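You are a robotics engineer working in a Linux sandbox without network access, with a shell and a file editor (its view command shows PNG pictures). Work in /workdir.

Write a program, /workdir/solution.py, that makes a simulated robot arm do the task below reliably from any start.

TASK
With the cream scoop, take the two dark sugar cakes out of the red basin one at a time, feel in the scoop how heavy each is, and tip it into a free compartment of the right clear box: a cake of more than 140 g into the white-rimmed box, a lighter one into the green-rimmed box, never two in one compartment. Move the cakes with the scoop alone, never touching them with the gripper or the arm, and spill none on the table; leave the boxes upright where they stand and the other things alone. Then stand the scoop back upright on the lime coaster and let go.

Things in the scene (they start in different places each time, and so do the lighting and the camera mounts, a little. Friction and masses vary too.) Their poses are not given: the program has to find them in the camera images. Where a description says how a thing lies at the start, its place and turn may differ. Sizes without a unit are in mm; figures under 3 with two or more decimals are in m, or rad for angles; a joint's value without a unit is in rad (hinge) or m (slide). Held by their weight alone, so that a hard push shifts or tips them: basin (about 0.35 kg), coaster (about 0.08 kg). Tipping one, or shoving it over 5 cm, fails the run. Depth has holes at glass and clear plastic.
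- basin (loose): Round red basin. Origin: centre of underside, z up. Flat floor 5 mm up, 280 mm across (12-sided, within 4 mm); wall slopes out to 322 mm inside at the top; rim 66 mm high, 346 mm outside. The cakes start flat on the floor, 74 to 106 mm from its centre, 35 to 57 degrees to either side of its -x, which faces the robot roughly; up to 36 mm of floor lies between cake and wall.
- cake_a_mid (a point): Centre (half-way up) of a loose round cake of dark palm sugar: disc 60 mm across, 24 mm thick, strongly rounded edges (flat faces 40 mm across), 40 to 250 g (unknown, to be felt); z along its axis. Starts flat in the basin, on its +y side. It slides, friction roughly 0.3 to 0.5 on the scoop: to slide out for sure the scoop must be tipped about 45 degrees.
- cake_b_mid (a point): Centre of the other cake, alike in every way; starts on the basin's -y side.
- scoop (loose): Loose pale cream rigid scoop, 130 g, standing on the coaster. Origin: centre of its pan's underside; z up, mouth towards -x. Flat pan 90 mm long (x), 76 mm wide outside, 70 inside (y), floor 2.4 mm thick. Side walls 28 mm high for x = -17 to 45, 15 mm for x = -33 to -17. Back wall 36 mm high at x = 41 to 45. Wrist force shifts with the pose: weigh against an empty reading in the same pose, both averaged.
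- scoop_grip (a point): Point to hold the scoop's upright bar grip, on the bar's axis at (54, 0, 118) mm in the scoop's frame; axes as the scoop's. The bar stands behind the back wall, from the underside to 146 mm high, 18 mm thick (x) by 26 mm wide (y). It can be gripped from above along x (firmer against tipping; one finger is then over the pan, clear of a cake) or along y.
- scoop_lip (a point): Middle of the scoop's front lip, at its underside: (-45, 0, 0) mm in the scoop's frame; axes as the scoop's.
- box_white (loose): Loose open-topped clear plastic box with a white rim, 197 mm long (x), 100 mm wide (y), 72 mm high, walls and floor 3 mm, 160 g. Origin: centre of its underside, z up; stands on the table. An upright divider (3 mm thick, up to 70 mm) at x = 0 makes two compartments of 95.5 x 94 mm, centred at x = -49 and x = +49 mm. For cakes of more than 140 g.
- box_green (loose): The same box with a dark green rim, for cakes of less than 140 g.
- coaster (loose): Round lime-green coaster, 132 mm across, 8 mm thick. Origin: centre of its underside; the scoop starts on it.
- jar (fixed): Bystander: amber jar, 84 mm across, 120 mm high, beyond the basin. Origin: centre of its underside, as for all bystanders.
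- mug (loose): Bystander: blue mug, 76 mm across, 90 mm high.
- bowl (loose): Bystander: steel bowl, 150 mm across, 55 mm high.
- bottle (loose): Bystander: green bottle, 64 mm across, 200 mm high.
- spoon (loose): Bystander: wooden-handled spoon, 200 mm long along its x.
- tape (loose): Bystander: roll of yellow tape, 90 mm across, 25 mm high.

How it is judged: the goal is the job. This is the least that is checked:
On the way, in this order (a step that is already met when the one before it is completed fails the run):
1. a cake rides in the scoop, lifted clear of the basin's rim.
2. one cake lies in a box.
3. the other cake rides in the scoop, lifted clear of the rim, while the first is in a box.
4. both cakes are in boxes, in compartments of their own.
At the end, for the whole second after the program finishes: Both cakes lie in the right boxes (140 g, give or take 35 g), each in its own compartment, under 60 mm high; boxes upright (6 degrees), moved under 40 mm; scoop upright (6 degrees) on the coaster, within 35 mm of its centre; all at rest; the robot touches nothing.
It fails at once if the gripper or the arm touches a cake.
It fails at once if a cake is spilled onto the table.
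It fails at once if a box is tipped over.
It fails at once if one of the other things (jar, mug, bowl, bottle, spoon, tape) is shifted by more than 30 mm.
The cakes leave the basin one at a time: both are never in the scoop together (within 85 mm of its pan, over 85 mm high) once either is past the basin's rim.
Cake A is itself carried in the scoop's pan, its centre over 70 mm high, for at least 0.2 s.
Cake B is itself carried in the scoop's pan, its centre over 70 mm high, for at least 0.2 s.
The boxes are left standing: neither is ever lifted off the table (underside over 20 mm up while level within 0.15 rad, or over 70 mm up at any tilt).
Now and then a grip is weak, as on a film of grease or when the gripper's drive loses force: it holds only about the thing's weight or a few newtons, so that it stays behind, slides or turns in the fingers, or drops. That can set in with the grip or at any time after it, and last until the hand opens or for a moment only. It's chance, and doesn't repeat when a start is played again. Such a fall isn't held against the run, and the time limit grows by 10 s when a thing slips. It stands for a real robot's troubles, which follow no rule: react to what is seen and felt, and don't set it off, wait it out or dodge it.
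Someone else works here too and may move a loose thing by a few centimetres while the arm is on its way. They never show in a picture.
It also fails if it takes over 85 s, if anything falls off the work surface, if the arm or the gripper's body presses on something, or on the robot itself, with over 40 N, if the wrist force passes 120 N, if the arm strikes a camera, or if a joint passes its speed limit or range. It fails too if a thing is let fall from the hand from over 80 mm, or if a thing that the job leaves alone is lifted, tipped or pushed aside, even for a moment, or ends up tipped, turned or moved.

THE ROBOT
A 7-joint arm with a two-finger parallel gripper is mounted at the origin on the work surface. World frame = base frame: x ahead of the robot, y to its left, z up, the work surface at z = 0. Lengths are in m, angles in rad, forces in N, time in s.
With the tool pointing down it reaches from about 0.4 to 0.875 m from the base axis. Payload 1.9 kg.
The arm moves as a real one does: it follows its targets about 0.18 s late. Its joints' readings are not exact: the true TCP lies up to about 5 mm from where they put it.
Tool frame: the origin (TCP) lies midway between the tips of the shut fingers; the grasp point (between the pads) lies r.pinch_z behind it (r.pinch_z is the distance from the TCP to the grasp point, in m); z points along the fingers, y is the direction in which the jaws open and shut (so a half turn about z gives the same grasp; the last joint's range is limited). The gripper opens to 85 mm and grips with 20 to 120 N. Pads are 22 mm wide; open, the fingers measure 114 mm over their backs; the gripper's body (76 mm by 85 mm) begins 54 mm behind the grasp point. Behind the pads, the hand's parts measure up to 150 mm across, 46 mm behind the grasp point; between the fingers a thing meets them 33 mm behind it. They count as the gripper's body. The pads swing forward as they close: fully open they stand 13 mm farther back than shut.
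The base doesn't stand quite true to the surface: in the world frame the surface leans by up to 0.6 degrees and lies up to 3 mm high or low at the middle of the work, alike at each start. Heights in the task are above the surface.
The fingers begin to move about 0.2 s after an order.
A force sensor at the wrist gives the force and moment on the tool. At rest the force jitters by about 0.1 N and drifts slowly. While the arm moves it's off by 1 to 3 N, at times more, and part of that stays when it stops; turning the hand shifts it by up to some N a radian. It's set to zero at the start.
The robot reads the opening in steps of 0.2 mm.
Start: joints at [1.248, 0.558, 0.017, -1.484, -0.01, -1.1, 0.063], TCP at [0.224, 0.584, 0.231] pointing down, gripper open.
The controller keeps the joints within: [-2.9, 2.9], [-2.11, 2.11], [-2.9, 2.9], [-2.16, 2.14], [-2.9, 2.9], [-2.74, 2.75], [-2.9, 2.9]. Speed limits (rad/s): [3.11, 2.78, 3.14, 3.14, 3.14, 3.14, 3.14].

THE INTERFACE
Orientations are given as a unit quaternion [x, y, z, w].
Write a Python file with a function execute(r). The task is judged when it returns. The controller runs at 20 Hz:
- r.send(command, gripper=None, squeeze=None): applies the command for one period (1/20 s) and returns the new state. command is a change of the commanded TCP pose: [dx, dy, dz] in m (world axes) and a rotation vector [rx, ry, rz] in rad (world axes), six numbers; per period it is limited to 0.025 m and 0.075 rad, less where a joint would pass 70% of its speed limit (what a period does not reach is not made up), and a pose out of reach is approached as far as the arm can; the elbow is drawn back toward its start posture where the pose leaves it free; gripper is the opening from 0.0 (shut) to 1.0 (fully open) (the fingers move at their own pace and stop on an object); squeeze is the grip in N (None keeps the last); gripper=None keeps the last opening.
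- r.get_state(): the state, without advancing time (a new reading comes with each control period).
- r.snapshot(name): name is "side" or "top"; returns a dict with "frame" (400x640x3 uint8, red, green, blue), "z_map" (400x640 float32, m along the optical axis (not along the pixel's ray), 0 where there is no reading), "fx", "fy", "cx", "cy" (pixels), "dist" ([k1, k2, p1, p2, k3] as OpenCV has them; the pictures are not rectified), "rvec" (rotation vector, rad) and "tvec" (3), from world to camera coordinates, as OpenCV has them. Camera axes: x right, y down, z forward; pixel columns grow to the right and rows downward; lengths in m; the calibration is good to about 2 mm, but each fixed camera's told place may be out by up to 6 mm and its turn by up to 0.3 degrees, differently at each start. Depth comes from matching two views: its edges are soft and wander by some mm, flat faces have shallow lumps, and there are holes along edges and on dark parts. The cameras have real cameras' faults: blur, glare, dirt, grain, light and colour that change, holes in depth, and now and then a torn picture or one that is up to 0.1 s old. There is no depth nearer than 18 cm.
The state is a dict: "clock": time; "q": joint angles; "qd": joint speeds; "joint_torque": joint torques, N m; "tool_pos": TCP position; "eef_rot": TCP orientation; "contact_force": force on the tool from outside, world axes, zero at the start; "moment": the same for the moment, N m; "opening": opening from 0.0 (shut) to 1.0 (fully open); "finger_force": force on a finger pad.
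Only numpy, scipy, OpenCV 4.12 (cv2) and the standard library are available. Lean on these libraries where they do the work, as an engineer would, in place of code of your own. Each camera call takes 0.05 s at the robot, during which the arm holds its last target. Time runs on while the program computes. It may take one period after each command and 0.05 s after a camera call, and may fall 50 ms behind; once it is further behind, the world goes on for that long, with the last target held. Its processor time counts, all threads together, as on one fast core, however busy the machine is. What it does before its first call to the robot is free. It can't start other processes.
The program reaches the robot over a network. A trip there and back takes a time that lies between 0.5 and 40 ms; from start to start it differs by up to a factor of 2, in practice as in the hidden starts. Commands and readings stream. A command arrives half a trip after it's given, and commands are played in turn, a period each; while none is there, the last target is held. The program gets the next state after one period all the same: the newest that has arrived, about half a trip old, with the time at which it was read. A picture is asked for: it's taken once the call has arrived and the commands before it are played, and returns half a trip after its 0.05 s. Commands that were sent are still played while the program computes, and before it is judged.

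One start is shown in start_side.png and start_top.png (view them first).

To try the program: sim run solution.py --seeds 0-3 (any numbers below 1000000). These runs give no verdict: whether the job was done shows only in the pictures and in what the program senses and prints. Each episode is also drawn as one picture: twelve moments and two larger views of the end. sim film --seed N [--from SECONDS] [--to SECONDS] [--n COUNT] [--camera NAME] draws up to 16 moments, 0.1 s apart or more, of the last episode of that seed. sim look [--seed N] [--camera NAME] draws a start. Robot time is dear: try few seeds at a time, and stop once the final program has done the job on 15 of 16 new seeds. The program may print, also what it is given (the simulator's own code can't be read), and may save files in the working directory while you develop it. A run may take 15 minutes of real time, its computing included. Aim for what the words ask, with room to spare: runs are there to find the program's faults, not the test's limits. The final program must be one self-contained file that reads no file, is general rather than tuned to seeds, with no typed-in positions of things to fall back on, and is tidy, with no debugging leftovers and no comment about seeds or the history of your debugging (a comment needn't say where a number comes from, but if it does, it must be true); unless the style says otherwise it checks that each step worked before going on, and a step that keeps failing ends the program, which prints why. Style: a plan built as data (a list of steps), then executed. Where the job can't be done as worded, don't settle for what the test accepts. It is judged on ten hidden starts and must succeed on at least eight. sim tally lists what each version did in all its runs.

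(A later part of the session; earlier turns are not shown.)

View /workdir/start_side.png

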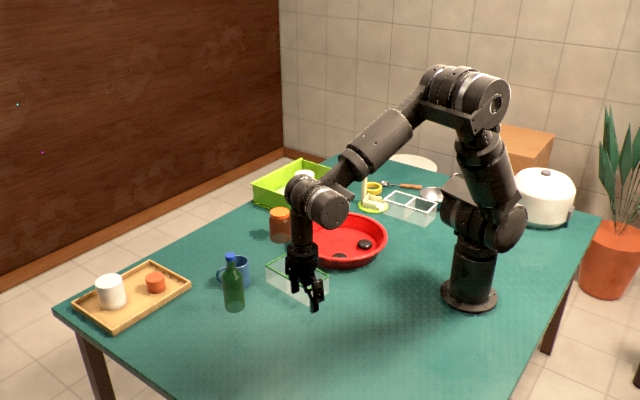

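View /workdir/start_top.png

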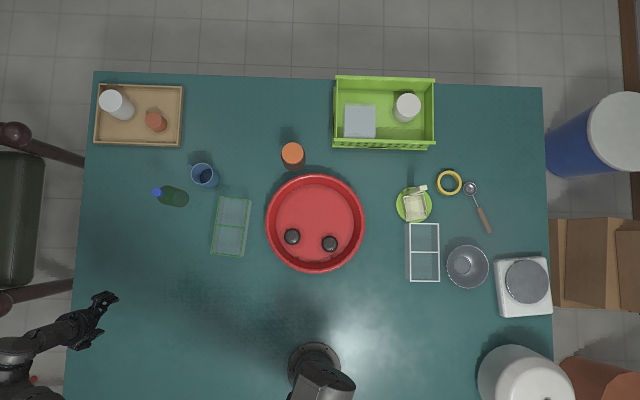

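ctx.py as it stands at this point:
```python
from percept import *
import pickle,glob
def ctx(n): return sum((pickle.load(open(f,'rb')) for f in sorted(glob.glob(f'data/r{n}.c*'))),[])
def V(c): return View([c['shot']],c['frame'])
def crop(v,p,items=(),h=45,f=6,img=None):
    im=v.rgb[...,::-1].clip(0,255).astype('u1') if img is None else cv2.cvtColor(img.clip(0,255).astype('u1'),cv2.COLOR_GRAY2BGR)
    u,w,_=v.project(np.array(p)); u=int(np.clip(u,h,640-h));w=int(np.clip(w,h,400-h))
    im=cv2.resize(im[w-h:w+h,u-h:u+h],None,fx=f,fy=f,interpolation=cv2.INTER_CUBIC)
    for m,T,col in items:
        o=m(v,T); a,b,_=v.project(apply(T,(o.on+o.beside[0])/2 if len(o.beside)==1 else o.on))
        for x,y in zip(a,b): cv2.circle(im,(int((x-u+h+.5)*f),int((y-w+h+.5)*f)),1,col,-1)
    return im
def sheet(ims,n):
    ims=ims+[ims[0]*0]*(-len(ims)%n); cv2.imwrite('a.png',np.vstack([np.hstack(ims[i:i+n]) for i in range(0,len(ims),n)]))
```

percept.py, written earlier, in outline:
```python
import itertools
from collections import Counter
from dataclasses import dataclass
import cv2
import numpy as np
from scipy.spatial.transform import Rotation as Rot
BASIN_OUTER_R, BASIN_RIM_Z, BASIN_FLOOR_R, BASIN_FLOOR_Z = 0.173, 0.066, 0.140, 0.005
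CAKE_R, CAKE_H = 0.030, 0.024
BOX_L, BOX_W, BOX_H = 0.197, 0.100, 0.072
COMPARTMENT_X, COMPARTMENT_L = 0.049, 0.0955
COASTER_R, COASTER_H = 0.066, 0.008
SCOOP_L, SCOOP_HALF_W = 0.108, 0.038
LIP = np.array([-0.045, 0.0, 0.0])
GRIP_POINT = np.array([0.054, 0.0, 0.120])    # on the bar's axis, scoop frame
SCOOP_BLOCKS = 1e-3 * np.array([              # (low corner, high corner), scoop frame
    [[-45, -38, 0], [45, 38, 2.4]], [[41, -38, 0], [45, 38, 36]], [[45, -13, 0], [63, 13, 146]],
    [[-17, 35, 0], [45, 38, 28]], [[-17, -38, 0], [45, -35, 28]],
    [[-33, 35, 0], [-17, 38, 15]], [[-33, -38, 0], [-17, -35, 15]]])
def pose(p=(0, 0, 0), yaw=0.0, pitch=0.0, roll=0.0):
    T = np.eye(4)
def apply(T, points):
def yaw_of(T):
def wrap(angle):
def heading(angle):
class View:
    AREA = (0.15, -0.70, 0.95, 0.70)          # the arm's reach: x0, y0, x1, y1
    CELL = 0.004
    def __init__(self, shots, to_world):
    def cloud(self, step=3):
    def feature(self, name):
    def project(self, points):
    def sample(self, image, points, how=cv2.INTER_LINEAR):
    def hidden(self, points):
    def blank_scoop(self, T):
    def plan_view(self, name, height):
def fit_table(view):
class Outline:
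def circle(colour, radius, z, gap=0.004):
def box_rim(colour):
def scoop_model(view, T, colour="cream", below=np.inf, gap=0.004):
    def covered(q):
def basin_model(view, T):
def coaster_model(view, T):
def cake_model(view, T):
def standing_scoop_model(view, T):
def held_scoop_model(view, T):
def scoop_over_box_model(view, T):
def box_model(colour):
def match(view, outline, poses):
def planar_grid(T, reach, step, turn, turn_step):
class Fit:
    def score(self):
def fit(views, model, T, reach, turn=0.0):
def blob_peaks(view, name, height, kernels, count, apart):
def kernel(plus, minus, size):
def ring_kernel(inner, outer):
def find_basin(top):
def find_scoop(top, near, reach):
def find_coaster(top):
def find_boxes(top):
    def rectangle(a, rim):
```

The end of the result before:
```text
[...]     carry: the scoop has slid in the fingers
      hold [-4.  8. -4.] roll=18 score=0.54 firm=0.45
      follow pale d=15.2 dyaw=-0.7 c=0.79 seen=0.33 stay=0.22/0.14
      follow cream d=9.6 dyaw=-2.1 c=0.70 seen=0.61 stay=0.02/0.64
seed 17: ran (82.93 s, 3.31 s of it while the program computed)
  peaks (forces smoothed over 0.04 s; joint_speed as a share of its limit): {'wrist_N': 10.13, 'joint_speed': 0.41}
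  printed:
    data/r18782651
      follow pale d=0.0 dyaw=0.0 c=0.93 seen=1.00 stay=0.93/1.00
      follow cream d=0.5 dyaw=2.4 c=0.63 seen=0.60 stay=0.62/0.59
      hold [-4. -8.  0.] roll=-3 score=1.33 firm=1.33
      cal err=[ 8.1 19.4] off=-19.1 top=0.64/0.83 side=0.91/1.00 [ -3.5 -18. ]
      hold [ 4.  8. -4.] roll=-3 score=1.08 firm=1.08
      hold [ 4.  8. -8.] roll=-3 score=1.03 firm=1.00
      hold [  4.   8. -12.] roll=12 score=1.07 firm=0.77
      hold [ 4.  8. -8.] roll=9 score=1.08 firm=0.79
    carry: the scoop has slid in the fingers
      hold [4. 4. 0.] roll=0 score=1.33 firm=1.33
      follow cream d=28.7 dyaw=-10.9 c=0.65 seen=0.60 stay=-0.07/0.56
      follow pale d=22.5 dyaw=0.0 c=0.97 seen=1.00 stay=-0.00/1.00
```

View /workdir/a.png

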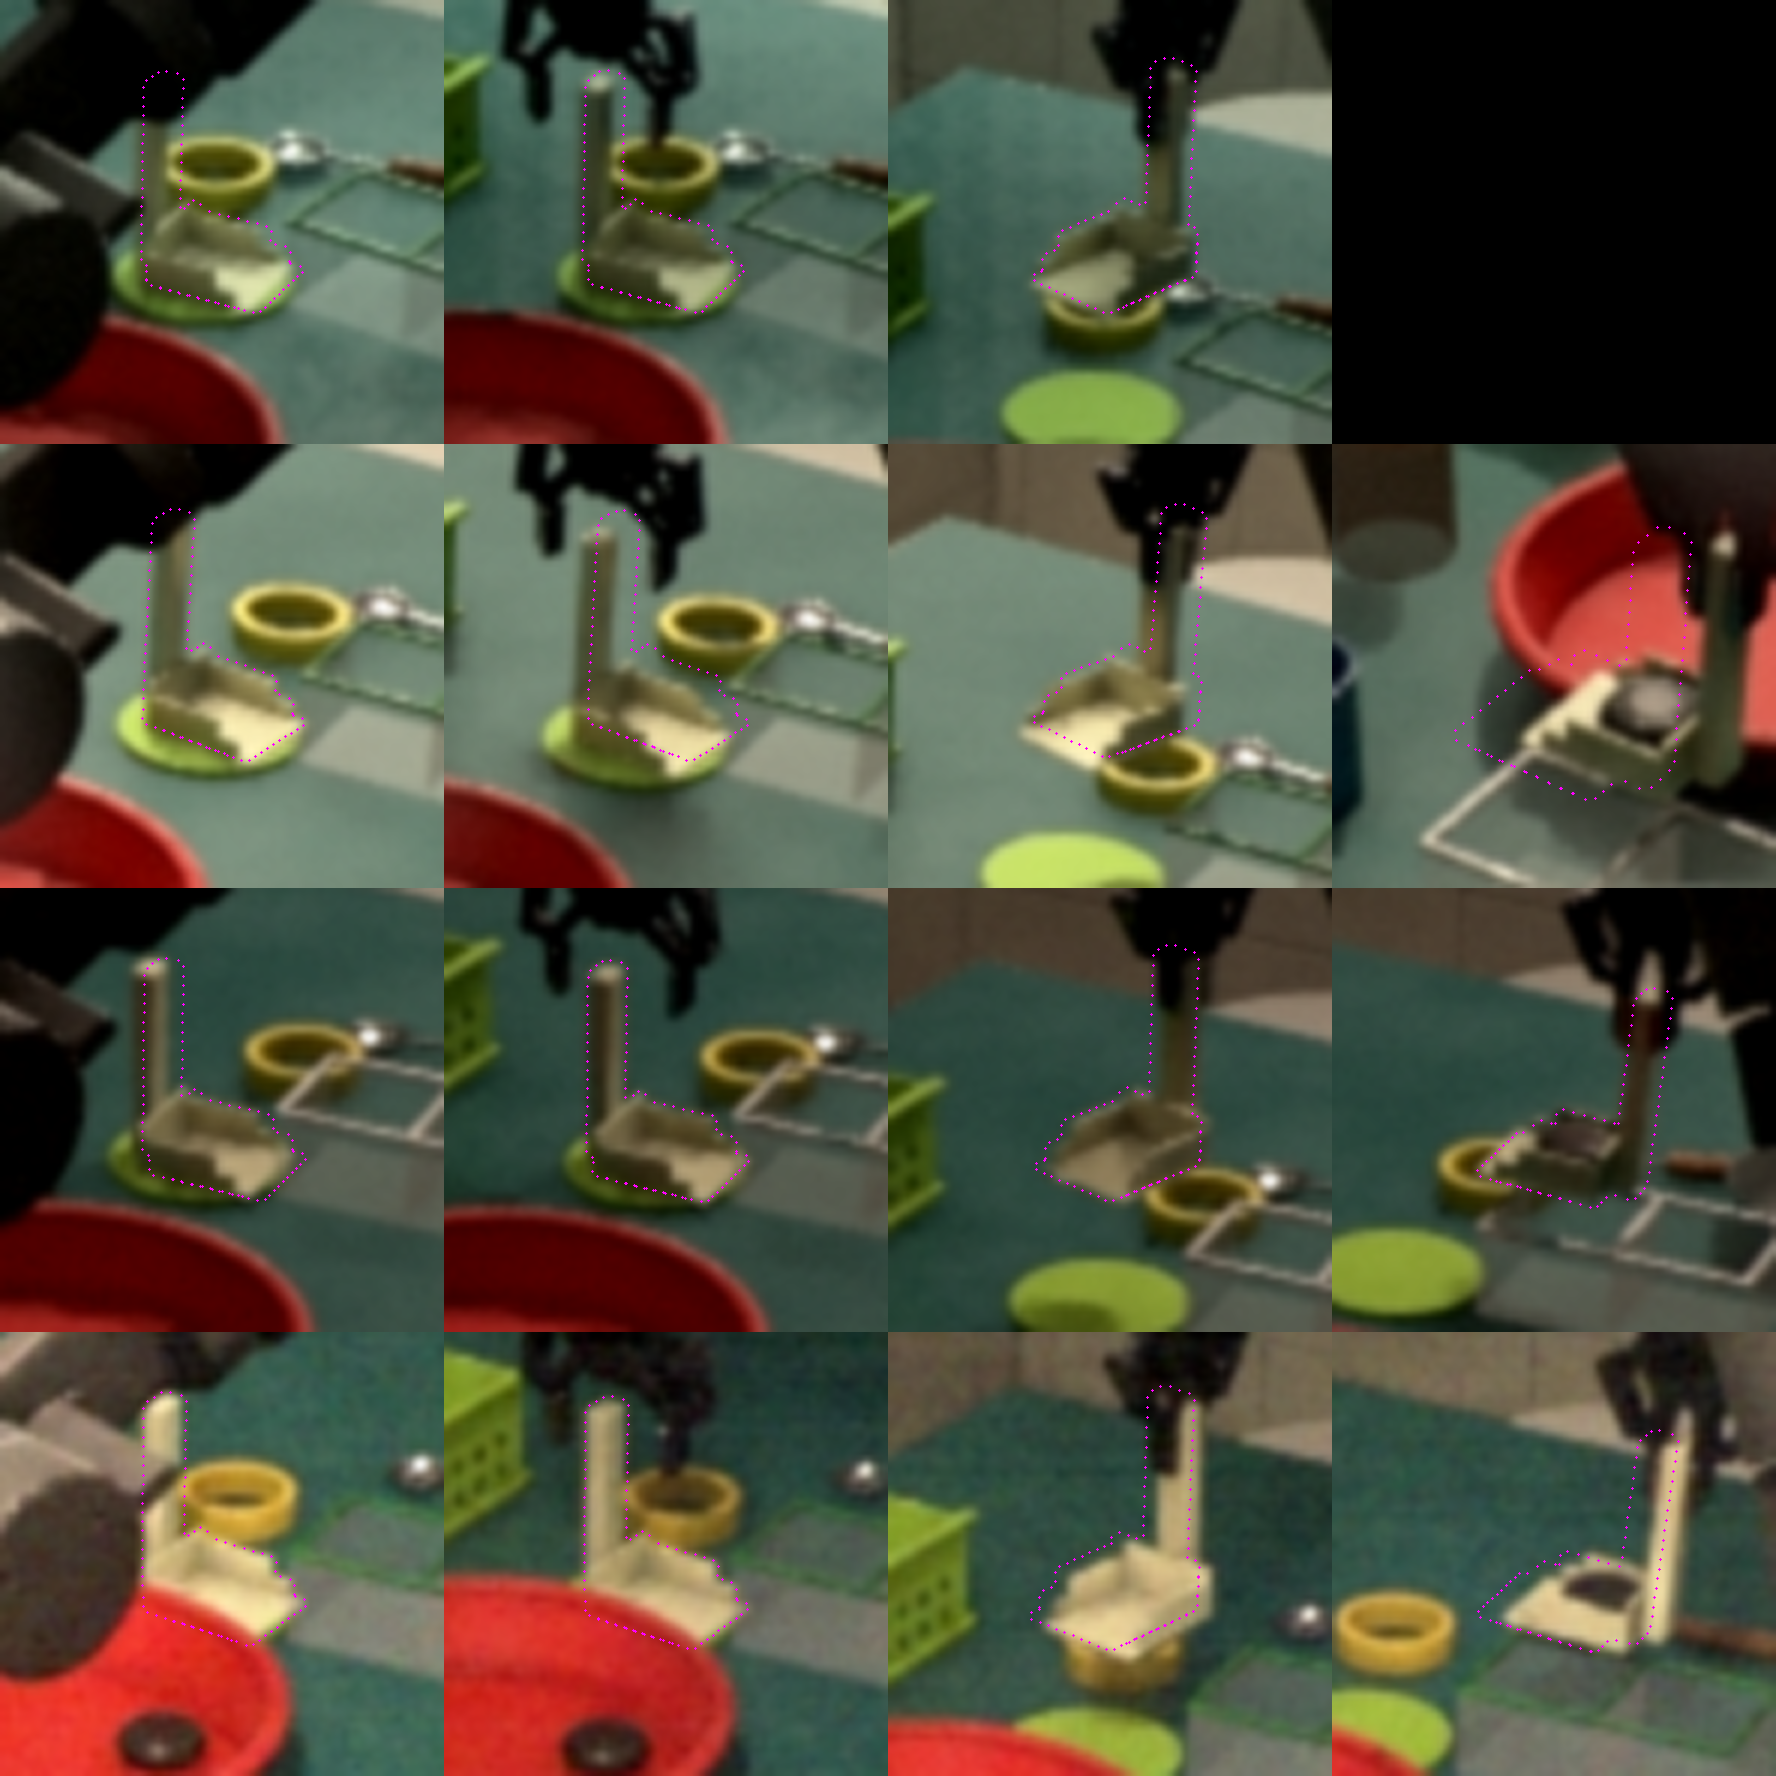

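```bash
cd /workdir; cat > t8.py <<'E'
from ctx import *
import percept,os,sys
runs=[os.path.basename(f)[1:-4] for f in sorted(glob.glob('data/r*.log'))]
def col(v,wl,wc,o=15):
    r,g,b=cv2.split(np.log(v.rgb+o)); return cv2.merge([wl*(r+g+b)/3,wc*(r-g),wc*(g-b)])
def samp(v,im,P):
    u,w,_=v.project(P); return cv2.remap(im,u,w,cv2.INTER_LINEAR,borderMode=cv2.BORDER_REPLICATE)
def score(v,o,poses,kind):
    R,t=poses[:,:3,:3].transpose(0,2,1).astype('f4'),poses[:,None,:3,3].astype('f4'); on=o.on.astype('f4')@R+t; of=o.beside[0].astype('f4')@R+t; seen=~v.hidden(on)
    if isinstance(kind,str): im=v.feature(kind); d=samp(v,im,on)-samp(v,im,of)
    elif kind[0]=='u': im=col(v,*kind[1:]); d=np.linalg.norm(samp(v,im,on)-samp(v,im,of),axis=-1)
    else:
        im=col(v,1,1); ref=np.array(kind[3:5] if v.eye[1]<.5 else kind[5:7],'f4')
        f=(kind[1]*im[...,0]-kind[2]*np.linalg.norm(im[...,1:]-ref,axis=-1)).astype('f4'); d=samp(v,f,on)-samp(v,f,of)
    return (np.tanh(d/.4)*seen).sum(1)/np.maximum(seen.sum(1).max(),1),seen.mean()
K=['cream','yellowish',('u',.6,1.5),('u',.3,2),('c',.15,3,0,.15,.07,.3),('c',.0,4,0,.15,.07,.3)]
def job(n):
    out=[]
    for c in ctx(n):
        st=c['step'].split()[1]
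        if st not in('calibrate','aim','weigh','carry','put_back','grasp','inspect') or (n in('18701448','18782651') and c['t']>11) or (n=='18701433' and c['t']>10.5) or (n=='18701377' and c['t']>25) or n in('18069275',) : continue
        T=c['stand'] if st in('grasp','inspect') else c['scoop']; v=V(c); o=scoop_model(v,T,below=.09 if st not in('grasp','inspect') else .13)
        P=planar_grid(T,.045,.003,0,1); row=[]
        for k in K:
            s,seen=score(v,o,P,k); i=s.argmax(); d=P[i,:2,3]-T[:2,3]; far=np.linalg.norm(P[:,:2,3]-P[i,:2,3],axis=1)>.018
            row.append((*d*1e3,s[i],s[far].max()))
        if seen>.3: out.append((n,c['step'],c['cam'],np.array(row)))
    return out
if __name__=='__main__':
    from multiprocessing import Pool
    R=sum(Pool(4).map(job,runs),[])
    for cam in('top','side'):
        A=np.array([r[3] for r in R if r[2]==cam]); med=np.median(A[:,:,:2],1,keepdims=True); dev=np.linalg.norm(A[:,:,:2]-med,axis=2)
        print(cam,len(A))
        for j,k in enumerate(K): print('  ',k,'dev>5:',(dev[:,j]>5).sum(),'d>18:',(np.linalg.norm(A[:,j,:2],axis=1)>18).sum(),'score pct',np.percentile(A[:,j,2],[0,5,50]).round(2),'margin',np.percentile(A[:,j,2]-A[:,j,3],[0,5,20,50]).round(2))
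    for r in R:
        if np.ptp(r[3][:,:2],axis=0).max()>9: print(r[0],r[1],r[2],' | '.join('%3.0f %3.0f %.2f %.2f'%tuple(x) for x in r[3]))
E
OMP_NUM_THREADS=1 python3 t8.py
```

```text
top 107
   cream dev>5: 29 d>18: 13 score pct [0.25 0.31 0.59] margin [0.   0.01 0.05 0.19]
   yellowish dev>5: 57 d>18: 57 score pct [0.29 0.34 0.55] margin [0.   0.05 0.11 0.2 ]
   ('u', 0.6, 1.5) dev>5: 21 d>18: 21 score pct [0.32 0.41 0.64] margin [0.   0.01 0.05 0.13]
   ('u', 0.3, 2) dev>5: 21 d>18: 21 score pct [0.38 0.44 0.67] margin [0.   0.02 0.06 0.14]
   ('c', 0.15, 3, 0, 0.15, 0.07, 0.3) dev>5: 23 d>18: 5 score pct [0.3  0.39 0.73] margin [0.05 0.09 0.15 0.27]
   ('c', 0.0, 4, 0, 0.15, 0.07, 0.3) dev>5: 24 d>18: 5 score pct [0.32 0.4  0.77] margin [0.05 0.08 0.16 0.27]
side 121
   cream dev>5: 38 d>18: 22 score pct [0.22 0.29 0.65] margin [0.   0.01 0.05 0.17]
   yellowish dev>5: 88 d>18: 39 score pct [0.29 0.45 0.63] margin [0.   0.03 0.07 0.12]
   ('u', 0.6, 1.5) dev>5: 13 d>18: 11 score pct [0.44 0.6  0.79] margin [0.01 0.02 0.07 0.12]
   ('u', 0.3, 2) dev>5: 8 d>18: 9 score pct [0.38 0.64 0.81] margin [0.   0.02 0.06 0.11]
   ('c', 0.15, 3, 0, 0.15, 0.07, 0.3) dev>5: 12 d>18: 9 score pct [0.27 0.59 0.87] margin [0.01 0.05 0.11 0.18]
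   ('c', 0.0, 4, 0, 0.15, 0.07, 0.3) dev>5: 15 d>18: 8 score pct [0.42 0.67 0.91] margin [0.01 0.04 0.11 0.16]
18068982 0.7 grasp top   0   0 0.76 0.39 |   3  30 0.55 0.38 |   0   0 0.79 0.64 |   0   0 0.84 0.65 |   0   0 0.93 0.42 |   0   0 0.96 0.46
18068982 0.7 grasp side   6  -9 0.56 0.55 |   6  45 0.55 0.48 |   3   0 0.66 0.64 |   6  -6 0.72 0.67 |   3  -3 0.81 0.68 |   3  -3 0.86 0.72
18068982 0.7 grasp top  -3   0 0.41 0.29 |   6  30 0.59 0.30 |  12  27 0.50 0.44 |  12  27 0.55 0.48 |  -3   3 0.52 0.31 |  -3   6 0.54 0.34
18068982 0.7 grasp side   6  -6 0.58 0.57 |   6  45 0.54 0.47 |   6  -6 0.68 0.64 |   6  -6 0.74 0.67 |   3  -3 0.82 0.69 |   3  -3 0.87 0.73
18068982 8.2 calibrate top  -3   0 0.66 0.40 |  -6  45 0.46 0.35 |  -3   0 0.66 0.52 |  -3   0 0.69 0.54 |  -3   0 0.75 0.47 |  -6   0 0.77 0.49
18068982 8.2 calibrate side   0  -3 0.89 0.58 |   0 -12 0.85 0.77 |   0  -3 0.82 0.70 |  -3   0 0.87 0.74 |   0  -3 0.94 0.80 |   0  -3 0.96 0.86
18068982 10.6 aim side   3   0 0.89 0.64 |  -6  12 0.79 0.65 |   3   0 0.94 0.86 |   3   0 0.96 0.89 |   3   0 0.99 0.89 |   3   0 1.00 0.91
18068982 18.6 weigh side   0   3 0.84 0.49 |  -6  12 0.81 0.63 |   0   3 0.93 0.85 |   3   0 0.96 0.91 |   3   0 0.98 0.90 |   3   0 0.99 0.93
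18068982 21.6 carry top  12  -3 0.46 0.43 |  -3  -3 0.67 0.57 |  -3  -6 0.48 0.42 |  -3  -3 0.48 0.44 |  -3  -3 0.55 0.45 |  -3  -3 0.65 0.50
18068982 31.4 aim side  -3  -3 0.72 0.53 |  -9   3 0.83 0.63 |  -3  -3 0.92 0.71 |  -3  -3 0.95 0.76 |   0  -6 0.98 0.80 |   0  -6 0.99 0.82
18068982 59.9 put_back top  -3  -3 0.76 0.43 | -21  42 0.61 0.31 |   0   0 0.72 0.56 |   0   0 0.76 0.58 |  -3   0 0.84 0.44 |  -3   0 0.87 0.48
18068982 59.9 put_back side   0   3 0.89 0.64 |   0  -9 0.80 0.74 |  -3   6 0.83 0.70 |  -3   6 0.88 0.78 |  -3   6 0.95 0.78 |  -3   6 0.97 0.83
18068982 64.9 inspect top   0  -6 0.82 0.43 | -15  15 0.45 0.39 |   0  -3 0.79 0.65 |   0  -3 0.85 0.69 |   0  -3 0.92 0.44 |   0  -3 0.94 0.47
18068982 64.9 inspect side   0   0 0.65 0.46 | -21  30 0.67 0.44 |   0   0 0.74 0.64 |   0   0 0.80 0.68 |   0   0 0.87 0.70 |   0   0 0.91 0.76
18069183 0.7 grasp top   0   0 0.89 0.48 |  -3  30 0.51 0.30 |   0   0 0.84 0.61 |   0   0 0.88 0.65 |   0   0 0.96 0.47 |   0   0 0.98 0.48
18069183 0.7 grasp side  18 -27 0.61 0.56 |  24 -36 0.63 0.51 |  18 -24 0.74 0.69 |  18 -24 0.78 0.73 |  15 -21 0.79 0.63 |  15 -21 0.82 0.65
18069183 0.7 grasp side  21 -30 0.59 0.55 |  27 -39 0.62 0.54 |  18 -27 0.74 0.70 |  18 -24 0.78 0.73 |  18 -24 0.79 0.59 |  15 -21 0.82 0.64
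18069183 8.2 calibrate top  -6   3 0.40 0.39 |   9  42 0.39 0.39 |   0  45 0.52 0.41 |  -3  45 0.55 0.45 |  -6   6 0.48 0.33 |  -6   6 0.50 0.34
18069183 8.2 calibrate side  -6   0 0.88 0.62 |   3 -15 0.60 0.58 |  -6   3 0.80 0.59 |  -6   3 0.82 0.65 |  -6   3 0.93 0.73 |  -6   3 0.96 0.78
18069183 18.2 weigh side   0   0 0.91 0.73 |  -3   9 0.68 0.62 |   0   0 0.93 0.85 |   0   0 0.92 0.86 |   0   0 0.97 0.90 |   0   0 0.97 0.92
18069183 30.7 aim side  -3   0 0.94 0.54 |  -9   9 0.67 0.47 |  -3   0 0.92 0.70 |   0  -3 0.94 0.80 |   0  -3 0.97 0.83 |   0  -3 0.97 0.85
18069183 53.7 put_back top   0  -3 0.73 0.57 | -30  33 0.54 0.33 |   0  -3 0.70 0.61 |   0  -3 0.72 0.65 |   0   0 0.78 0.52 |   0   0 0.80 0.53
18069183 53.7 put_back side  -6   6 0.93 0.65 |   9 -15 0.57 0.48 |  -6   6 0.85 0.61 |  -6   6 0.83 0.64 |  -3   3 0.94 0.78 |  -3   3 0.96 0.81
18069183 58.4 inspect top  -3   0 0.75 0.49 | -18  12 0.39 0.28 |   0  -3 0.72 0.65 |   0  -3 0.75 0.67 |   0   0 0.81 0.48 |   0   0 0.83 0.48
18069183 58.4 inspect side   3  -9 0.62 0.56 |  12 -42 0.45 0.38 |   3  -9 0.68 0.66 |   9 -21 0.72 0.70 |   9 -15 0.72 0.70 |  12 -30 0.75 0.74
18400874 0.7 grasp top   0   0 0.86 0.34 |   0  30 0.59 0.31 |   0   0 0.80 0.54 |   0   0 0.83 0.58 |   0   0 0.92 0.47 |   0   0 0.95 0.51
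18400874 0.7 grasp side   3  -3 0.79 0.53 |  -6  24 0.57 0.50 |   3  -3 0.80 0.63 |   3  -3 0.82 0.65 |   3  -3 0.89 0.71 |   3  -6 0.92 0.78
18400874 8.1 calibrate top  -3   6 0.45 0.40 |  -9  45 0.44 0.39 |   3  45 0.51 0.45 |   0  45 0.56 0.48 |  -3  12 0.54 0.37 |  -3  12 0.56 0.37
18400874 8.1 calibrate side   0   3 0.77 0.67 | -27  39 0.66 0.58 |   0   3 0.83 0.73 |   0   3 0.88 0.77 |   0   3 0.95 0.78 |   0   3 0.97 0.81
18400874 10.3 aim side   0   0 0.96 0.81 |  -6  15 0.59 0.49 |   0   0 0.96 0.89 |   0  -3 0.96 0.91 |   3  -6 0.98 0.95 |   3  -6 0.99 0.96
18400874 18.3 weigh side   0   0 0.96 0.82 |  -6  15 0.55 0.46 |  -3   3 0.96 0.89 |   0  -3 0.96 0.92 |   0  -3 0.98 0.95 |   0  -3 0.98 0.95
18400874 30.9 aim side  -3  -3 0.98 0.62 | -12   0 0.60 0.45 |  -3  -3 0.97 0.76 |  -3  -3 0.96 0.79 |   0  -6 0.99 0.83 |   0  -9 0.99 0.87
18400874 40.8 weigh side  -3  -3 0.96 0.62 | -15   0 0.58 0.43 |  -3  -3 0.95 0.81 |  -3  -3 0.96 0.82 |  -3  -3 0.98 0.77 |  -3  -3 0.98 0.79
18400874 54.7 put_back top   0   0 0.68 0.40 | -30  39 0.54 0.38 |   0   0 0.61 0.50 |   0   0 0.66 0.55 |   0   0 0.76 0.48 |   0   0 0.81 0.50
18400874 54.7 put_back side  -6   3 0.84 0.60 |  12 -24 0.56 0.53 |  -6   3 0.84 0.65 |  -6   3 0.88 0.71 |  -6   3 0.96 0.75 |  -6   3 0.98 0.80
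18400874 59.6 inspect top   0  -3 0.83 0.54 | -21  15 0.46 0.33 |   0   0 0.78 0.60 |   0   0 0.82 0.65 |   0   0 0.91 0.49 |   0   0 0.94 0.49
18400874 59.6 inspect side   6  -6 0.64 0.48 | -12  45 0.60 0.45 |   3   0 0.74 0.70 |   3  -3 0.80 0.75 |   0   0 0.87 0.72 |   0   0 0.92 0.78
18400979 0.8 grasp top   3  -3 0.74 0.41 |   3  27 0.57 0.40 |   0   0 0.79 0.61 |   0   0 0.84 0.62 |   0   0 0.94 0.43 |   0   0 0.97 0.45
18400979 0.8 grasp top   3  -3 0.40 0.33 |  12  24 0.61 0.39 |  12  24 0.52 0.44 |  12  24 0.57 0.48 |   0   3 0.53 0.32 |   0   3 0.56 0.35
18400979 0.8 grasp side   6  -9 0.58 0.57 |   6  42 0.54 0.45 |   6  -6 0.67 0.63 |   6  -6 0.73 0.66 |   3  -3 0.82 0.69 |   3  -3 0.87 0.73
18400979 8.1 calibrate top  -3   0 0.66 0.41 |  -6  45 0.48 0.36 |  -3   0 0.64 0.52 |  -3   0 0.67 0.54 |  -6   0 0.73 0.47 |  -6   0 0.75 0.50
18400979 8.1 calibrate side  -3  -3 0.88 0.57 |   0 -15 0.84 0.79 |  -3  -3 0.82 0.69 |  -3  -3 0.87 0.76 |  -3   0 0.94 0.76 |  -3   0 0.96 0.81
18400979 10.5 aim side   0   0 0.89 0.60 |  -6   9 0.78 0.65 |   3   0 0.94 0.84 |   3   0 0.96 0.88 |   3   0 0.99 0.88 |   3   0 1.00 0.91
18400979 18.5 weigh side   3   0 0.87 0.62 |  -6  12 0.80 0.62 |   0   3 0.93 0.85 |   3   0 0.96 0.91 |   3   0 0.99 0.89 |   3   0 0.99 0.93
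18400979 21.5 carry top   3  30 0.38 0.32 |   0   0 0.70 0.44 |   0  -3 0.50 0.43 |   0  -3 0.53 0.44 |   0  -3 0.60 0.36 |   0  -3 0.69 0.42
18400979 41.4 weigh top  -3  -9 0.79 0.44 |  -3  -9 0.81 0.48 |  -3  -6 0.92 0.65 |  -6  -9 0.92 0.68 |   0  -9 0.94 0.61 |   3  -6 0.94 0.67
18400979 55.5 put_back top  -3   0 0.79 0.41 | -24  45 0.61 0.37 |  -3   0 0.74 0.57 |  -3   0 0.78 0.60 |  -3   0 0.87 0.46 |  -3   0 0.90 0.48
18400979 55.5 put_back side   0   3 0.89 0.64 |   3  -9 0.80 0.74 |  -3   6 0.83 0.71 |  -3   6 0.88 0.79 |   0   6 0.95 0.78 |   0   6 0.97 0.83
18400979 60.5 inspect top   0  -3 0.82 0.41 |   9 -21 0.46 0.45 |   0  -3 0.79 0.66 |   0  -3 0.85 0.70 |   0   0 0.92 0.48 |   0   0 0.94 0.50
18400979 60.5 inspect side   0   3 0.67 0.46 | -21  30 0.67 0.43 |   0   3 0.74 0.63 |   0   3 0.80 0.68 |   0   3 0.87 0.66 |   0   0 0.91 0.77
18401115 0.8 grasp top   0   0 0.80 0.41 |  12  36 0.50 0.40 |   0   0 0.74 0.49 |   0   0 0.82 0.55 |  -3   3 0.67 0.26 |  -3   3 0.73 0.28
18401115 0.8 grasp top   0   0 0.28 0.25 |  12  39 0.50 0.29 |  12  39 0.32 0.29 |  12  39 0.38 0.33 |  12  36 0.30 0.23 |  12  36 0.33 0.25
18401115 0.8 grasp side   3  -3 0.62 0.49 |  -6   9 0.64 0.51 |   3   0 0.72 0.64 |   3   0 0.76 0.69 |  -3   3 0.78 0.66 |  -3   3 0.82 0.71
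18401115 8.0 calibrate top   0  33 0.36 0.30 | -12  45 0.42 0.29 |   0  39 0.38 0.33 |   0  39 0.44 0.38 | -12  45 0.35 0.19 | -12  45 0.40 0.24
18401115 8.0 calibrate side   0   0 0.77 0.50 |   9 -12 0.53 0.53 |  -3   3 0.76 0.55 |  -3   3 0.79 0.62 |  -3   3 0.88 0.68 |   0   0 0.92 0.78
18401115 9.9 aim side  -6   3 0.86 0.69 | -15  12 0.48 0.36 |  -3   0 0.92 0.78 |   0   0 0.94 0.85 |   0   0 0.98 0.89 |   0   0 0.99 0.90
18401115 17.7 weigh side  -3   0 0.82 0.55 | -18  12 0.50 0.36 |  -3   0 0.91 0.82 |  -3   0 0.94 0.85 |   0   0 0.97 0.89 |  -3   3 0.98 0.89
18401115 54.5 put_back top   0  12 0.51 0.43 | -27  39 0.57 0.32 |   3  27 0.50 0.48 |   3  27 0.53 0.51 |   0   3 0.48 0.37 |   0   3 0.51 0.38
18401115 54.5 put_back side  -3   3 0.86 0.55 |   6  -3 0.51 0.46 |  -3   3 0.80 0.62 |  -3   3 0.81 0.67 |  -3   3 0.88 0.70 |  -3   3 0.91 0.76
18401115 60.1 inspect top   0  12 0.41 0.40 | -21  12 0.38 0.23 |   0  12 0.44 0.44 |   0  -3 0.51 0.50 | -24  18 0.30 0.22 | -24  18 0.32 0.26
18401115 60.1 inspect side   3  -9 0.65 0.53 | -30 -12 0.38 0.32 |   3  -9 0.74 0.62 |   3  -9 0.79 0.68 |   0  -6 0.82 0.64 |   0  -6 0.86 0.70
18401246 0.8 grasp top   0   0 0.74 0.46 |   0  18 0.67 0.39 |   0   0 0.77 0.60 |   0   0 0.84 0.67 |   0   0 0.76 0.39 |   0   0 0.79 0.43
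18401246 0.8 grasp side   3  -3 0.80 0.56 |  -9  30 0.49 0.39 |   3  -3 0.75 0.58 |   6  -3 0.77 0.62 |   3  -3 0.86 0.58 |   3  -3 0.89 0.60
18401246 8.2 calibrate top   6  39 0.41 0.39 | -12  45 0.37 0.24 |   6  39 0.51 0.44 |   6  39 0.56 0.49 |   0   9 0.45 0.39 |   0   9 0.48 0.42
18401246 8.2 calibrate side   0   3 0.93 0.63 |   9 -12 0.64 0.54 |   0   6 0.83 0.64 |  -3   9 0.81 0.65 |  -3   9 0.90 0.69 |  -3   9 0.92 0.74
18401246 10.8 aim side   0  -3 0.95 0.69 | -18   6 0.50 0.39 |   3  -6 0.96 0.82 |   3  -6 0.96 0.84 |   3  -9 0.98 0.84 |   6  -9 0.99 0.89
18401246 18.8 weigh side   0  -3 0.93 0.63 | -18   6 0.45 0.32 |   3  -6 0.95 0.82 |   3  -6 0.96 0.84 |   3  -9 0.97 0.83 |   6  -9 0.98 0.88
18401246 31.6 aim side   0  -6 0.96 0.60 | -12  -6 0.54 0.47 |   0  -6 0.95 0.71 |   3  -9 0.95 0.80 |   3  -9 0.97 0.81 |   3  -9 0.98 0.82
18401246 41.4 weigh side   0  -6 0.95 0.57 | -12  -3 0.47 0.38 |   0  -6 0.95 0.82 |   0  -6 0.95 0.83 |   0  -6 0.96 0.73 |   0  -6 0.96 0.74
18401246 44.3 carry top   9 -15 0.30 0.28 |   6  -6 0.66 0.34 |   3  -6 0.47 0.40 |   6  -6 0.53 0.42 |   6  -9 0.47 0.25 |   6  -9 0.58 0.32
18401246 55.6 put_back top   0   0 0.70 0.49 | -21  39 0.61 0.31 |   0   0 0.71 0.51 |   0   0 0.76 0.56 |   0   3 0.71 0.40 |   0   3 0.74 0.41
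18401246 55.6 put_back side   0   0 0.90 0.60 |   9 -15 0.65 0.54 |   0   0 0.80 0.60 |   0   0 0.78 0.63 |   0   3 0.86 0.65 |   0   3 0.87 0.70
18401246 60.8 inspect top   0  -3 0.82 0.52 | -12  24 0.41 0.31 |   0   0 0.80 0.58 |   0   0 0.83 0.65 |   0   0 0.79 0.48 |   0   0 0.80 0.49
18401246 60.8 inspect side   3  -3 0.69 0.49 | -21  30 0.51 0.39 |   3  -3 0.72 0.61 |   3  -3 0.77 0.66 |   3  -3 0.87 0.60 |   3  -3 0.90 0.65
18701377 0.8 grasp top   3  -3 0.57 0.51 |  -6  24 0.50 0.31 |   0   0 0.67 0.60 |   0   0 0.74 0.62 |   0   0 0.80 0.52 |   0   0 0.85 0.56
18701377 0.8 grasp side  -6 -12 0.42 0.40 |  -6  12 0.77 0.68 |   0  -3 0.73 0.65 |   0  -3 0.78 0.70 |   0  -3 0.84 0.67 |  -3   0 0.89 0.77
18701377 8.1 calibrate top  -6  -6 0.39 0.33 | -12  45 0.46 0.32 |   0  30 0.49 0.45 |   0  30 0.54 0.48 |  -6   0 0.52 0.37 |  -6   0 0.55 0.37
18701377 10.5 aim side   3  -9 0.83 0.58 |  -3  -3 0.95 0.76 |   0  -6 0.91 0.85 |   0  -3 0.95 0.86 |   6  -9 0.96 0.81 |   6  -9 0.97 0.82
18701377 18.4 weigh side   3  -9 0.73 0.42 |  -6   0 0.94 0.77 |  -6   6 0.91 0.88 |   3  -6 0.95 0.93 |   3  -9 0.96 0.72 |   6  -9 0.98 0.82
18701377 21.3 carry side  42 -42 0.42 0.35 |  15 -21 0.66 0.63 |   6  -6 0.65 0.64 |   6  -6 0.69 0.69 |   3   0 0.66 0.57 |   3   0 0.77 0.62
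18701377 21.3 carry top   0  33 0.28 0.27 |   3   0 0.51 0.30 |   3   0 0.55 0.44 |   3   0 0.55 0.46 |   3   0 0.48 0.37 |   3   3 0.60 0.42
18701377 21.3 carry side  45 -42 0.35 0.34 |  18 -21 0.67 0.61 |   9  -9 0.70 0.66 |   9  -9 0.75 0.71 |   6  -3 0.66 0.48 |   6  -3 0.74 0.52
18701433 0.8 grasp top   0   0 0.57 0.39 |  -9  27 0.54 0.36 |   0   0 0.71 0.62 |   0   0 0.77 0.65 |   0   0 0.78 0.48 |   0   0 0.85 0.53
18701433 0.8 grasp side  -3  -6 0.38 0.35 |  -9  18 0.55 0.40 |   6   0 0.69 0.60 |   3   0 0.72 0.61 |   6  -3 0.72 0.45 |   6  -3 0.81 0.53
18701433 8.1 calibrate top   6  39 0.36 0.32 | -18  45 0.48 0.34 | -21  45 0.48 0.47 | -21  45 0.52 0.52 |  -6   9 0.53 0.37 |  -6   9 0.58 0.42
18701433 8.1 calibrate side -30   9 0.35 0.35 | -24  45 0.52 0.43 | -15  33 0.68 0.67 |   0   9 0.69 0.68 | -12  33 0.52 0.48 |   0  12 0.62 0.60
18701433 8.1 calibrate top   6  39 0.35 0.34 | -18  45 0.48 0.32 | -21  45 0.49 0.48 | -21  45 0.53 0.51 |  -3   9 0.56 0.36 |  -3   9 0.61 0.38
18701433 8.1 calibrate side -30   9 0.36 0.35 | -24  45 0.55 0.45 | -15  33 0.67 0.66 |   0   6 0.68 0.66 | -15  33 0.52 0.47 |   0   9 0.62 0.59
18701448 0.8 grasp top  -9   0 0.38 0.31 |  -3  36 0.59 0.25 |   0   0 0.64 0.53 |   0   0 0.67 0.60 |   0   0 0.66 0.48 |   0   0 0.73 0.55
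18701448 0.8 grasp side -12   0 0.39 0.35 | -15  45 0.65 0.36 |  -3  27 0.60 0.56 |  -3  27 0.64 0.56 |   0  24 0.57 0.48 |   0  24 0.68 0.57
18701448 8.1 calibrate top   9  24 0.43 0.40 | -12  45 0.51 0.30 |   9  42 0.48 0.44 |   9  42 0.52 0.46 |   3   9 0.51 0.36 |   3   6 0.57 0.40
18701448 8.1 calibrate side  24  21 0.27 0.24 | -15  45 0.42 0.37 |  -3  30 0.66 0.53 |  -3  30 0.71 0.57 |   0  27 0.71 0.50 |   0  27 0.81 0.63
18701448 8.1 calibrate top   9  18 0.43 0.41 | -12  45 0.51 0.31 |  12  42 0.48 0.43 |   9  42 0.52 0.46 |   3   3 0.51 0.38 |   3   6 0.57 0.39
18701448 8.1 calibrate side  27  24 0.29 0.28 | -15  42 0.46 0.35 |  -3  27 0.66 0.56 |  -6  30 0.71 0.58 |  -3  27 0.71 0.56 |  -3  27 0.82 0.69
18701481 0.8 grasp top   3  -3 0.56 0.38 |  12  36 0.52 0.32 |   0   0 0.67 0.55 |   0   0 0.75 0.61 |   0   0 0.87 0.47 |   0   0 0.93 0.52
18701481 0.8 grasp top  12  36 0.26 0.23 |   9  39 0.52 0.38 |   9  39 0.51 0.32 |   9  39 0.57 0.35 |   0   0 0.39 0.29 |   0   0 0.40 0.31
18701481 0.8 grasp side -45 -21 0.38 0.30 |  12  -9 0.61 0.52 | -15 -21 0.54 0.52 | -15 -21 0.56 0.56 |   9  -6 0.59 0.50 |  12  -9 0.67 0.56
18701481 10.2 grasp top  -6   0 0.25 0.21 |   9  42 0.53 0.42 |   9  39 0.52 0.33 |   6  42 0.58 0.42 |  -6   3 0.41 0.28 |  -6   6 0.44 0.30
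18701481 10.2 grasp side -45 -18 0.39 0.27 |   6  -6 0.63 0.51 | -15 -21 0.55 0.54 |   9 -21 0.57 0.57 |   6  -6 0.60 0.52 |   6  -6 0.67 0.60
18701481 13.4 calibrate top  -3   9 0.51 0.45 |  21  42 0.34 0.30 |  -3   9 0.52 0.50 |  -6   9 0.57 0.52 |  -6   9 0.63 0.49 |  -3  12 0.67 0.46
18701481 13.4 calibrate side   6  18 0.22 0.21 |  36 -45 0.36 0.34 |  -3  12 0.52 0.41 |  -3  12 0.60 0.46 |  -6  18 0.61 0.48 |  -6  18 0.70 0.55
18701481 15.4 aim side   3   0 0.60 0.41 |  -3   9 0.73 0.54 |  -3   9 0.79 0.67 |  -3   9 0.83 0.71 |  -3   9 0.87 0.67 |  -3   9 0.91 0.69
18701481 23.3 weigh side   3   0 0.53 0.38 |  -3   9 0.70 0.52 |  -3   9 0.80 0.67 |  -3   9 0.81 0.70 |  -3   9 0.85 0.66 |  -3   9 0.91 0.69
18701481 26.2 carry side  15  45 0.24 0.23 |   6  -6 0.29 0.19 |   0  -3 0.44 0.37 |   0  -3 0.38 0.29 |   6  -6 0.27 0.20 |   3  -6 0.42 0.27
18701481 36.6 aim side  24 -27 0.47 0.35 |  -6   0 0.53 0.34 |  -3   0 0.75 0.57 |  -3   0 0.82 0.62 |  -3  -3 0.82 0.53 |  -3  -3 0.87 0.57
18701481 46.0 weigh side  42 -45 0.41 0.39 |  -6   0 0.51 0.30 |  -3   0 0.78 0.57 |  -3   0 0.82 0.60 |  -6   0 0.80 0.54 |  -6   0 0.86 0.57
18701481 48.9 carry side  42  24 0.28 0.27 |  33  39 0.60 0.48 |   0   3 0.60 0.52 |   0   3 0.69 0.57 |   3   6 0.66 0.46 |   3   6 0.74 0.56
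18701481 60.6 put_back top   0   0 0.70 0.50 | -24  33 0.53 0.38 |   0   0 0.65 0.54 |   0   3 0.72 0.60 |   0   3 0.80 0.47 |  -3   3 0.84 0.53
18701481 60.6 put_back side -18 -21 0.23 0.21 |   0   9 0.51 0.38 |   0   3 0.50 0.41 |   0   6 0.56 0.45 |  -3  12 0.57 0.43 |  -3  12 0.67 0.53
18701481 65.6 inspect top   0  -3 0.73 0.54 | -21  24 0.39 0.34 |   0   0 0.69 0.59 |  -3   0 0.74 0.64 |  -3   0 0.84 0.49 |  -3   0 0.89 0.51
18701481 65.6 inspect side  24 -27 0.34 0.27 |   9  -9 0.45 0.37 |  21 -33 0.51 0.49 |   6  -9 0.57 0.56 |  15 -21 0.59 0.52 |  12 -15 0.67 0.58
18782651 0.8 grasp top   0   0 0.93 0.41 |   3  24 0.60 0.35 |   0   0 0.89 0.59 |   0   0 0.92 0.63 |   0   0 0.98 0.40 |   0   0 0.99 0.42
18782651 0.8 grasp side   6 -12 0.61 0.55 |  24 -27 0.59 0.47 |   6  -9 0.70 0.68 |   6  -9 0.74 0.71 |   6  -9 0.83 0.65 |   6  -9 0.87 0.67
18782651 8.0 calibrate top -12  27 0.50 0.47 | -15  36 0.35 0.33 |  -9  42 0.53 0.48 |  -9  39 0.56 0.48 | -12   9 0.51 0.41 | -12   9 0.53 0.41
18782651 8.0 calibrate side -15   6 0.90 0.61 |  -6  -9 0.62 0.56 | -15   6 0.81 0.62 | -15   6 0.82 0.66 | -15   9 0.91 0.71 | -15   9 0.94 0.75
18788384 0.7 grasp top   0  -3 0.72 0.41 |   3  30 0.55 0.39 |   0   0 0.76 0.50 |   0   0 0.84 0.56 |   0   0 0.80 0.33 |  -3   3 0.84 0.35
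18788384 0.7 grasp top  -3   0 0.35 0.25 |   3  30 0.52 0.34 |   3  30 0.42 0.37 |   3  30 0.46 0.40 |  -3   3 0.39 0.28 |  -3   3 0.41 0.30
18788384 0.7 grasp side   3  -9 0.49 0.42 |  -6  24 0.57 0.50 | -18  42 0.61 0.61 | -18  42 0.67 0.66 |   3  -3 0.70 0.69 |   3  -3 0.78 0.75
18788384 8.1 calibrate top  -3   3 0.56 0.46 |  -9  45 0.47 0.41 |  -3   3 0.60 0.52 |  -3   3 0.64 0.57 |  -3   6 0.59 0.41 |  -3   6 0.63 0.43
18788384 8.1 calibrate side   3   0 0.83 0.54 | -30  45 0.54 0.46 |   3   0 0.75 0.55 |   3   0 0.77 0.60 |  -3   9 0.73 0.46 |  -3   9 0.76 0.50
18788384 17.3 grasp top   0   0 0.45 0.42 | -18  15 0.43 0.33 |   3  12 0.61 0.50 |   3  12 0.63 0.51 |   6  18 0.54 0.48 |   6  18 0.58 0.52
18788384 17.3 grasp side   0   0 0.65 0.51 | -24  21 0.47 0.42 |   0   0 0.69 0.63 |   0   0 0.75 0.67 |   0   3 0.80 0.61 |  -3   3 0.84 0.67
18788384 20.4 aim side   3  -3 0.69 0.47 |  -9   6 0.48 0.38 |   3  -6 0.86 0.79 |   3  -6 0.91 0.85 |   3  -6 0.97 0.91 |   0   0 0.98 0.93
18788384 28.3 weigh side   0   0 0.67 0.48 |  -6   6 0.45 0.31 |   0  -3 0.87 0.75 |   0  -3 0.92 0.81 |   3  -6 0.96 0.90 |   0   0 0.98 0.92
18788384 31.2 carry top -12 -15 0.46 0.44 |   3  -6 0.81 0.34 |   6   6 0.54 0.47 |   6  -6 0.61 0.48 |   6  -6 0.70 0.32 |   6  -6 0.80 0.37
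18788384 41.5 aim side   0   0 0.60 0.39 |  -9  -9 0.50 0.38 |   0  -3 0.87 0.59 |   0  -3 0.91 0.66 |   0  -3 0.94 0.71 |   0  -3 0.95 0.77
18788384 50.8 weigh side  -3   0 0.79 0.46 |  -9  -3 0.48 0.38 |  -3   0 0.90 0.59 |  -3   0 0.93 0.66 |   0  -3 0.95 0.78 |  -3  -3 0.96 0.76
18788384 65.2 put_back top   0   0 0.72 0.50 | -24  42 0.60 0.37 |   3   0 0.73 0.54 |   3   0 0.78 0.58 |   0   3 0.71 0.50 |   3   6 0.77 0.51
18788384 65.2 put_back side  -3   3 0.83 0.56 |  15 -27 0.48 0.46 |  -3   3 0.75 0.54 |  -3   3 0.78 0.60 |  -9   9 0.70 0.47 |  -9  12 0.72 0.48
18788384 70.1 inspect top   3   0 0.72 0.49 | -18  15 0.40 0.36 |   3   0 0.75 0.58 |   3   0 0.80 0.65 |   3   3 0.75 0.50 |   3   3 0.80 0.53
18788384 70.1 inspect side   0   0 0.67 0.50 | -27  24 0.47 0.37 |   0   0 0.72 0.60 |   0   0 0.77 0.67 |  -3   6 0.81 0.60 |   0   3 0.85 0.65
18819553 0.7 grasp top   0   0 0.42 0.37 |   0  27 0.61 0.34 |   0   0 0.52 0.51 |   0   0 0.56 0.55 |   0   0 0.62 0.35 |   0   0 0.65 0.37
18819553 9.3 grasp side   3   0 0.49 0.34 |  -3   9 0.74 0.63 |   3   3 0.78 0.67 |   6   0 0.81 0.76 |   6  -3 0.84 0.69 |   6  -3 0.90 0.75
18819553 12.5 calibrate top   0   6 0.29 0.21 |  12  45 0.29 0.24 |   0  39 0.36 0.33 |   3  42 0.40 0.36 |  -3   9 0.39 0.21 |   0   9 0.40 0.23
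18819553 15.1 aim side   6 -12 0.68 0.43 |   3   3 0.54 0.36 |   6  -9 0.87 0.82 |   6  -9 0.92 0.85 |   6  -9 0.96 0.73 |   3  -6 0.98 0.80
18819553 23.0 weigh side   9 -12 0.60 0.40 |   0   3 0.54 0.37 |   3  -3 0.88 0.81 |   6  -9 0.91 0.88 |   9 -12 0.95 0.88 |   9 -12 0.98 0.93
18819553 25.9 carry top  -3  30 0.38 0.36 |   0  -3 0.58 0.37 |   3  21 0.40 0.39 |   0  21 0.40 0.39 |   0  -3 0.46 0.29 |   0   0 0.54 0.32
18819553 25.9 carry side  21  -3 0.29 0.25 |   9  18 0.60 0.57 |  12   0 0.61 0.54 |  12   0 0.68 0.60 |   9   0 0.70 0.49 |   9   0 0.76 0.55
18819553 36.4 aim side   6 -12 0.54 0.48 |   3  -3 0.50 0.35 |   6  -9 0.89 0.66 |   6 -12 0.93 0.74 |   9 -15 0.94 0.71 |   9 -15 0.97 0.77
18819553 45.8 weigh side  27 -33 0.45 0.44 |   0  -3 0.51 0.35 |   3  -6 0.88 0.68 |   6 -12 0.91 0.77 |   6 -12 0.88 0.64 |   3 -12 0.92 0.70
18819553 48.7 carry top  15  33 0.40 0.40 |   0   0 0.71 0.39 |   0  -3 0.43 0.38 |   0   0 0.44 0.37 |   0   0 0.57 0.27 |   0   0 0.65 0.29
18819553 48.7 carry side   0 -42 0.26 0.25 |   6   3 0.66 0.51 |   6   0 0.61 0.49 |   6   0 0.66 0.54 |   6   6 0.70 0.36 |   9   6 0.79 0.43
18819553 60.2 put_back top   0   0 0.44 0.41 | -30  30 0.46 0.27 |   0  24 0.51 0.43 |   0  21 0.54 0.47 |   0   6 0.51 0.42 |   0   6 0.54 0.45
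18819553 65.2 inspect top   0   0 0.45 0.41 | -21  12 0.36 0.26 |   0  15 0.53 0.45 |   0  12 0.58 0.43 |   0   0 0.57 0.41 |   0   0 0.58 0.42
18819553 65.2 inspect side  15 -15 0.35 0.34 |  12  -9 0.68 0.60 |   6  -3 0.68 0.60 |   9  -6 0.76 0.69 |   9  -9 0.74 0.70 |   9  -9 0.80 0.76
18830213 0.8 grasp top   0   0 0.83 0.58 |   3  36 0.56 0.40 |   0   0 0.78 0.55 |   0   0 0.84 0.59 |   0   0 0.89 0.46 |   0   0 0.92 0.47
18830213 0.8 grasp side   6  -9 0.62 0.57 |  -6  24 0.60 0.50 |   3  -3 0.74 0.71 |   3  -3 0.78 0.73 |   3  -3 0.85 0.70 |   3  -3 0.89 0.72
18830213 8.0 calibrate top   3  -3 0.49 0.43 | -12  45 0.49 0.29 |   6  39 0.53 0.48 |   6  39 0.56 0.50 |   3   0 0.50 0.38 |   3   3 0.52 0.38
18830213 8.0 calibrate side   6  -6 0.87 0.64 |  15 -15 0.59 0.54 |   3  -3 0.86 0.72 |   3  -3 0.90 0.78 |   3  -3 0.96 0.71 |   3  -3 0.98 0.75
18830213 10.2 aim side  -3   0 0.89 0.46 |  -6   9 0.75 0.53 |  -3   0 0.96 0.79 |  -3   0 0.98 0.84 |   0  -3 0.99 0.76 |   0  -3 1.00 0.78
18830213 18.4 weigh side  -3   0 0.86 0.37 |  -9   9 0.78 0.47 |  -3   0 0.96 0.82 |  -3   0 0.98 0.87 |  -3   0 0.99 0.73 |  -3   3 0.99 0.75
18830213 44.5 carry side  30  45 0.42 0.39 |   0  -6 0.93 0.45 |   0  -6 0.87 0.69 |   0  -6 0.90 0.70 |  -3  -3 0.80 0.50 |  -3  -3 0.88 0.53
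18830213 56.2 put_back top   0   0 0.66 0.46 | -30  36 0.57 0.36 |   0   0 0.62 0.60 |   0   3 0.64 0.62 |   0   3 0.70 0.47 |   0   3 0.72 0.51
18830213 56.2 put_back side   0   3 0.89 0.63 |  12 -12 0.56 0.55 |  -3   3 0.87 0.71 |  -3   6 0.91 0.71 |   0   3 0.97 0.77 |   0   3 0.98 0.81
18830213 61.3 inspect top   0  -3 0.66 0.49 | -27  21 0.45 0.35 |   0   0 0.66 0.60 |   0  12 0.70 0.62 |   0  -3 0.74 0.54 |  -3   0 0.77 0.58
18830213 61.3 inspect side   3   0 0.65 0.47 |  -9  42 0.63 0.41 |   0   0 0.74 0.70 |   0   0 0.80 0.75 |   0   0 0.84 0.65 |   0   0 0.87 0.72
```

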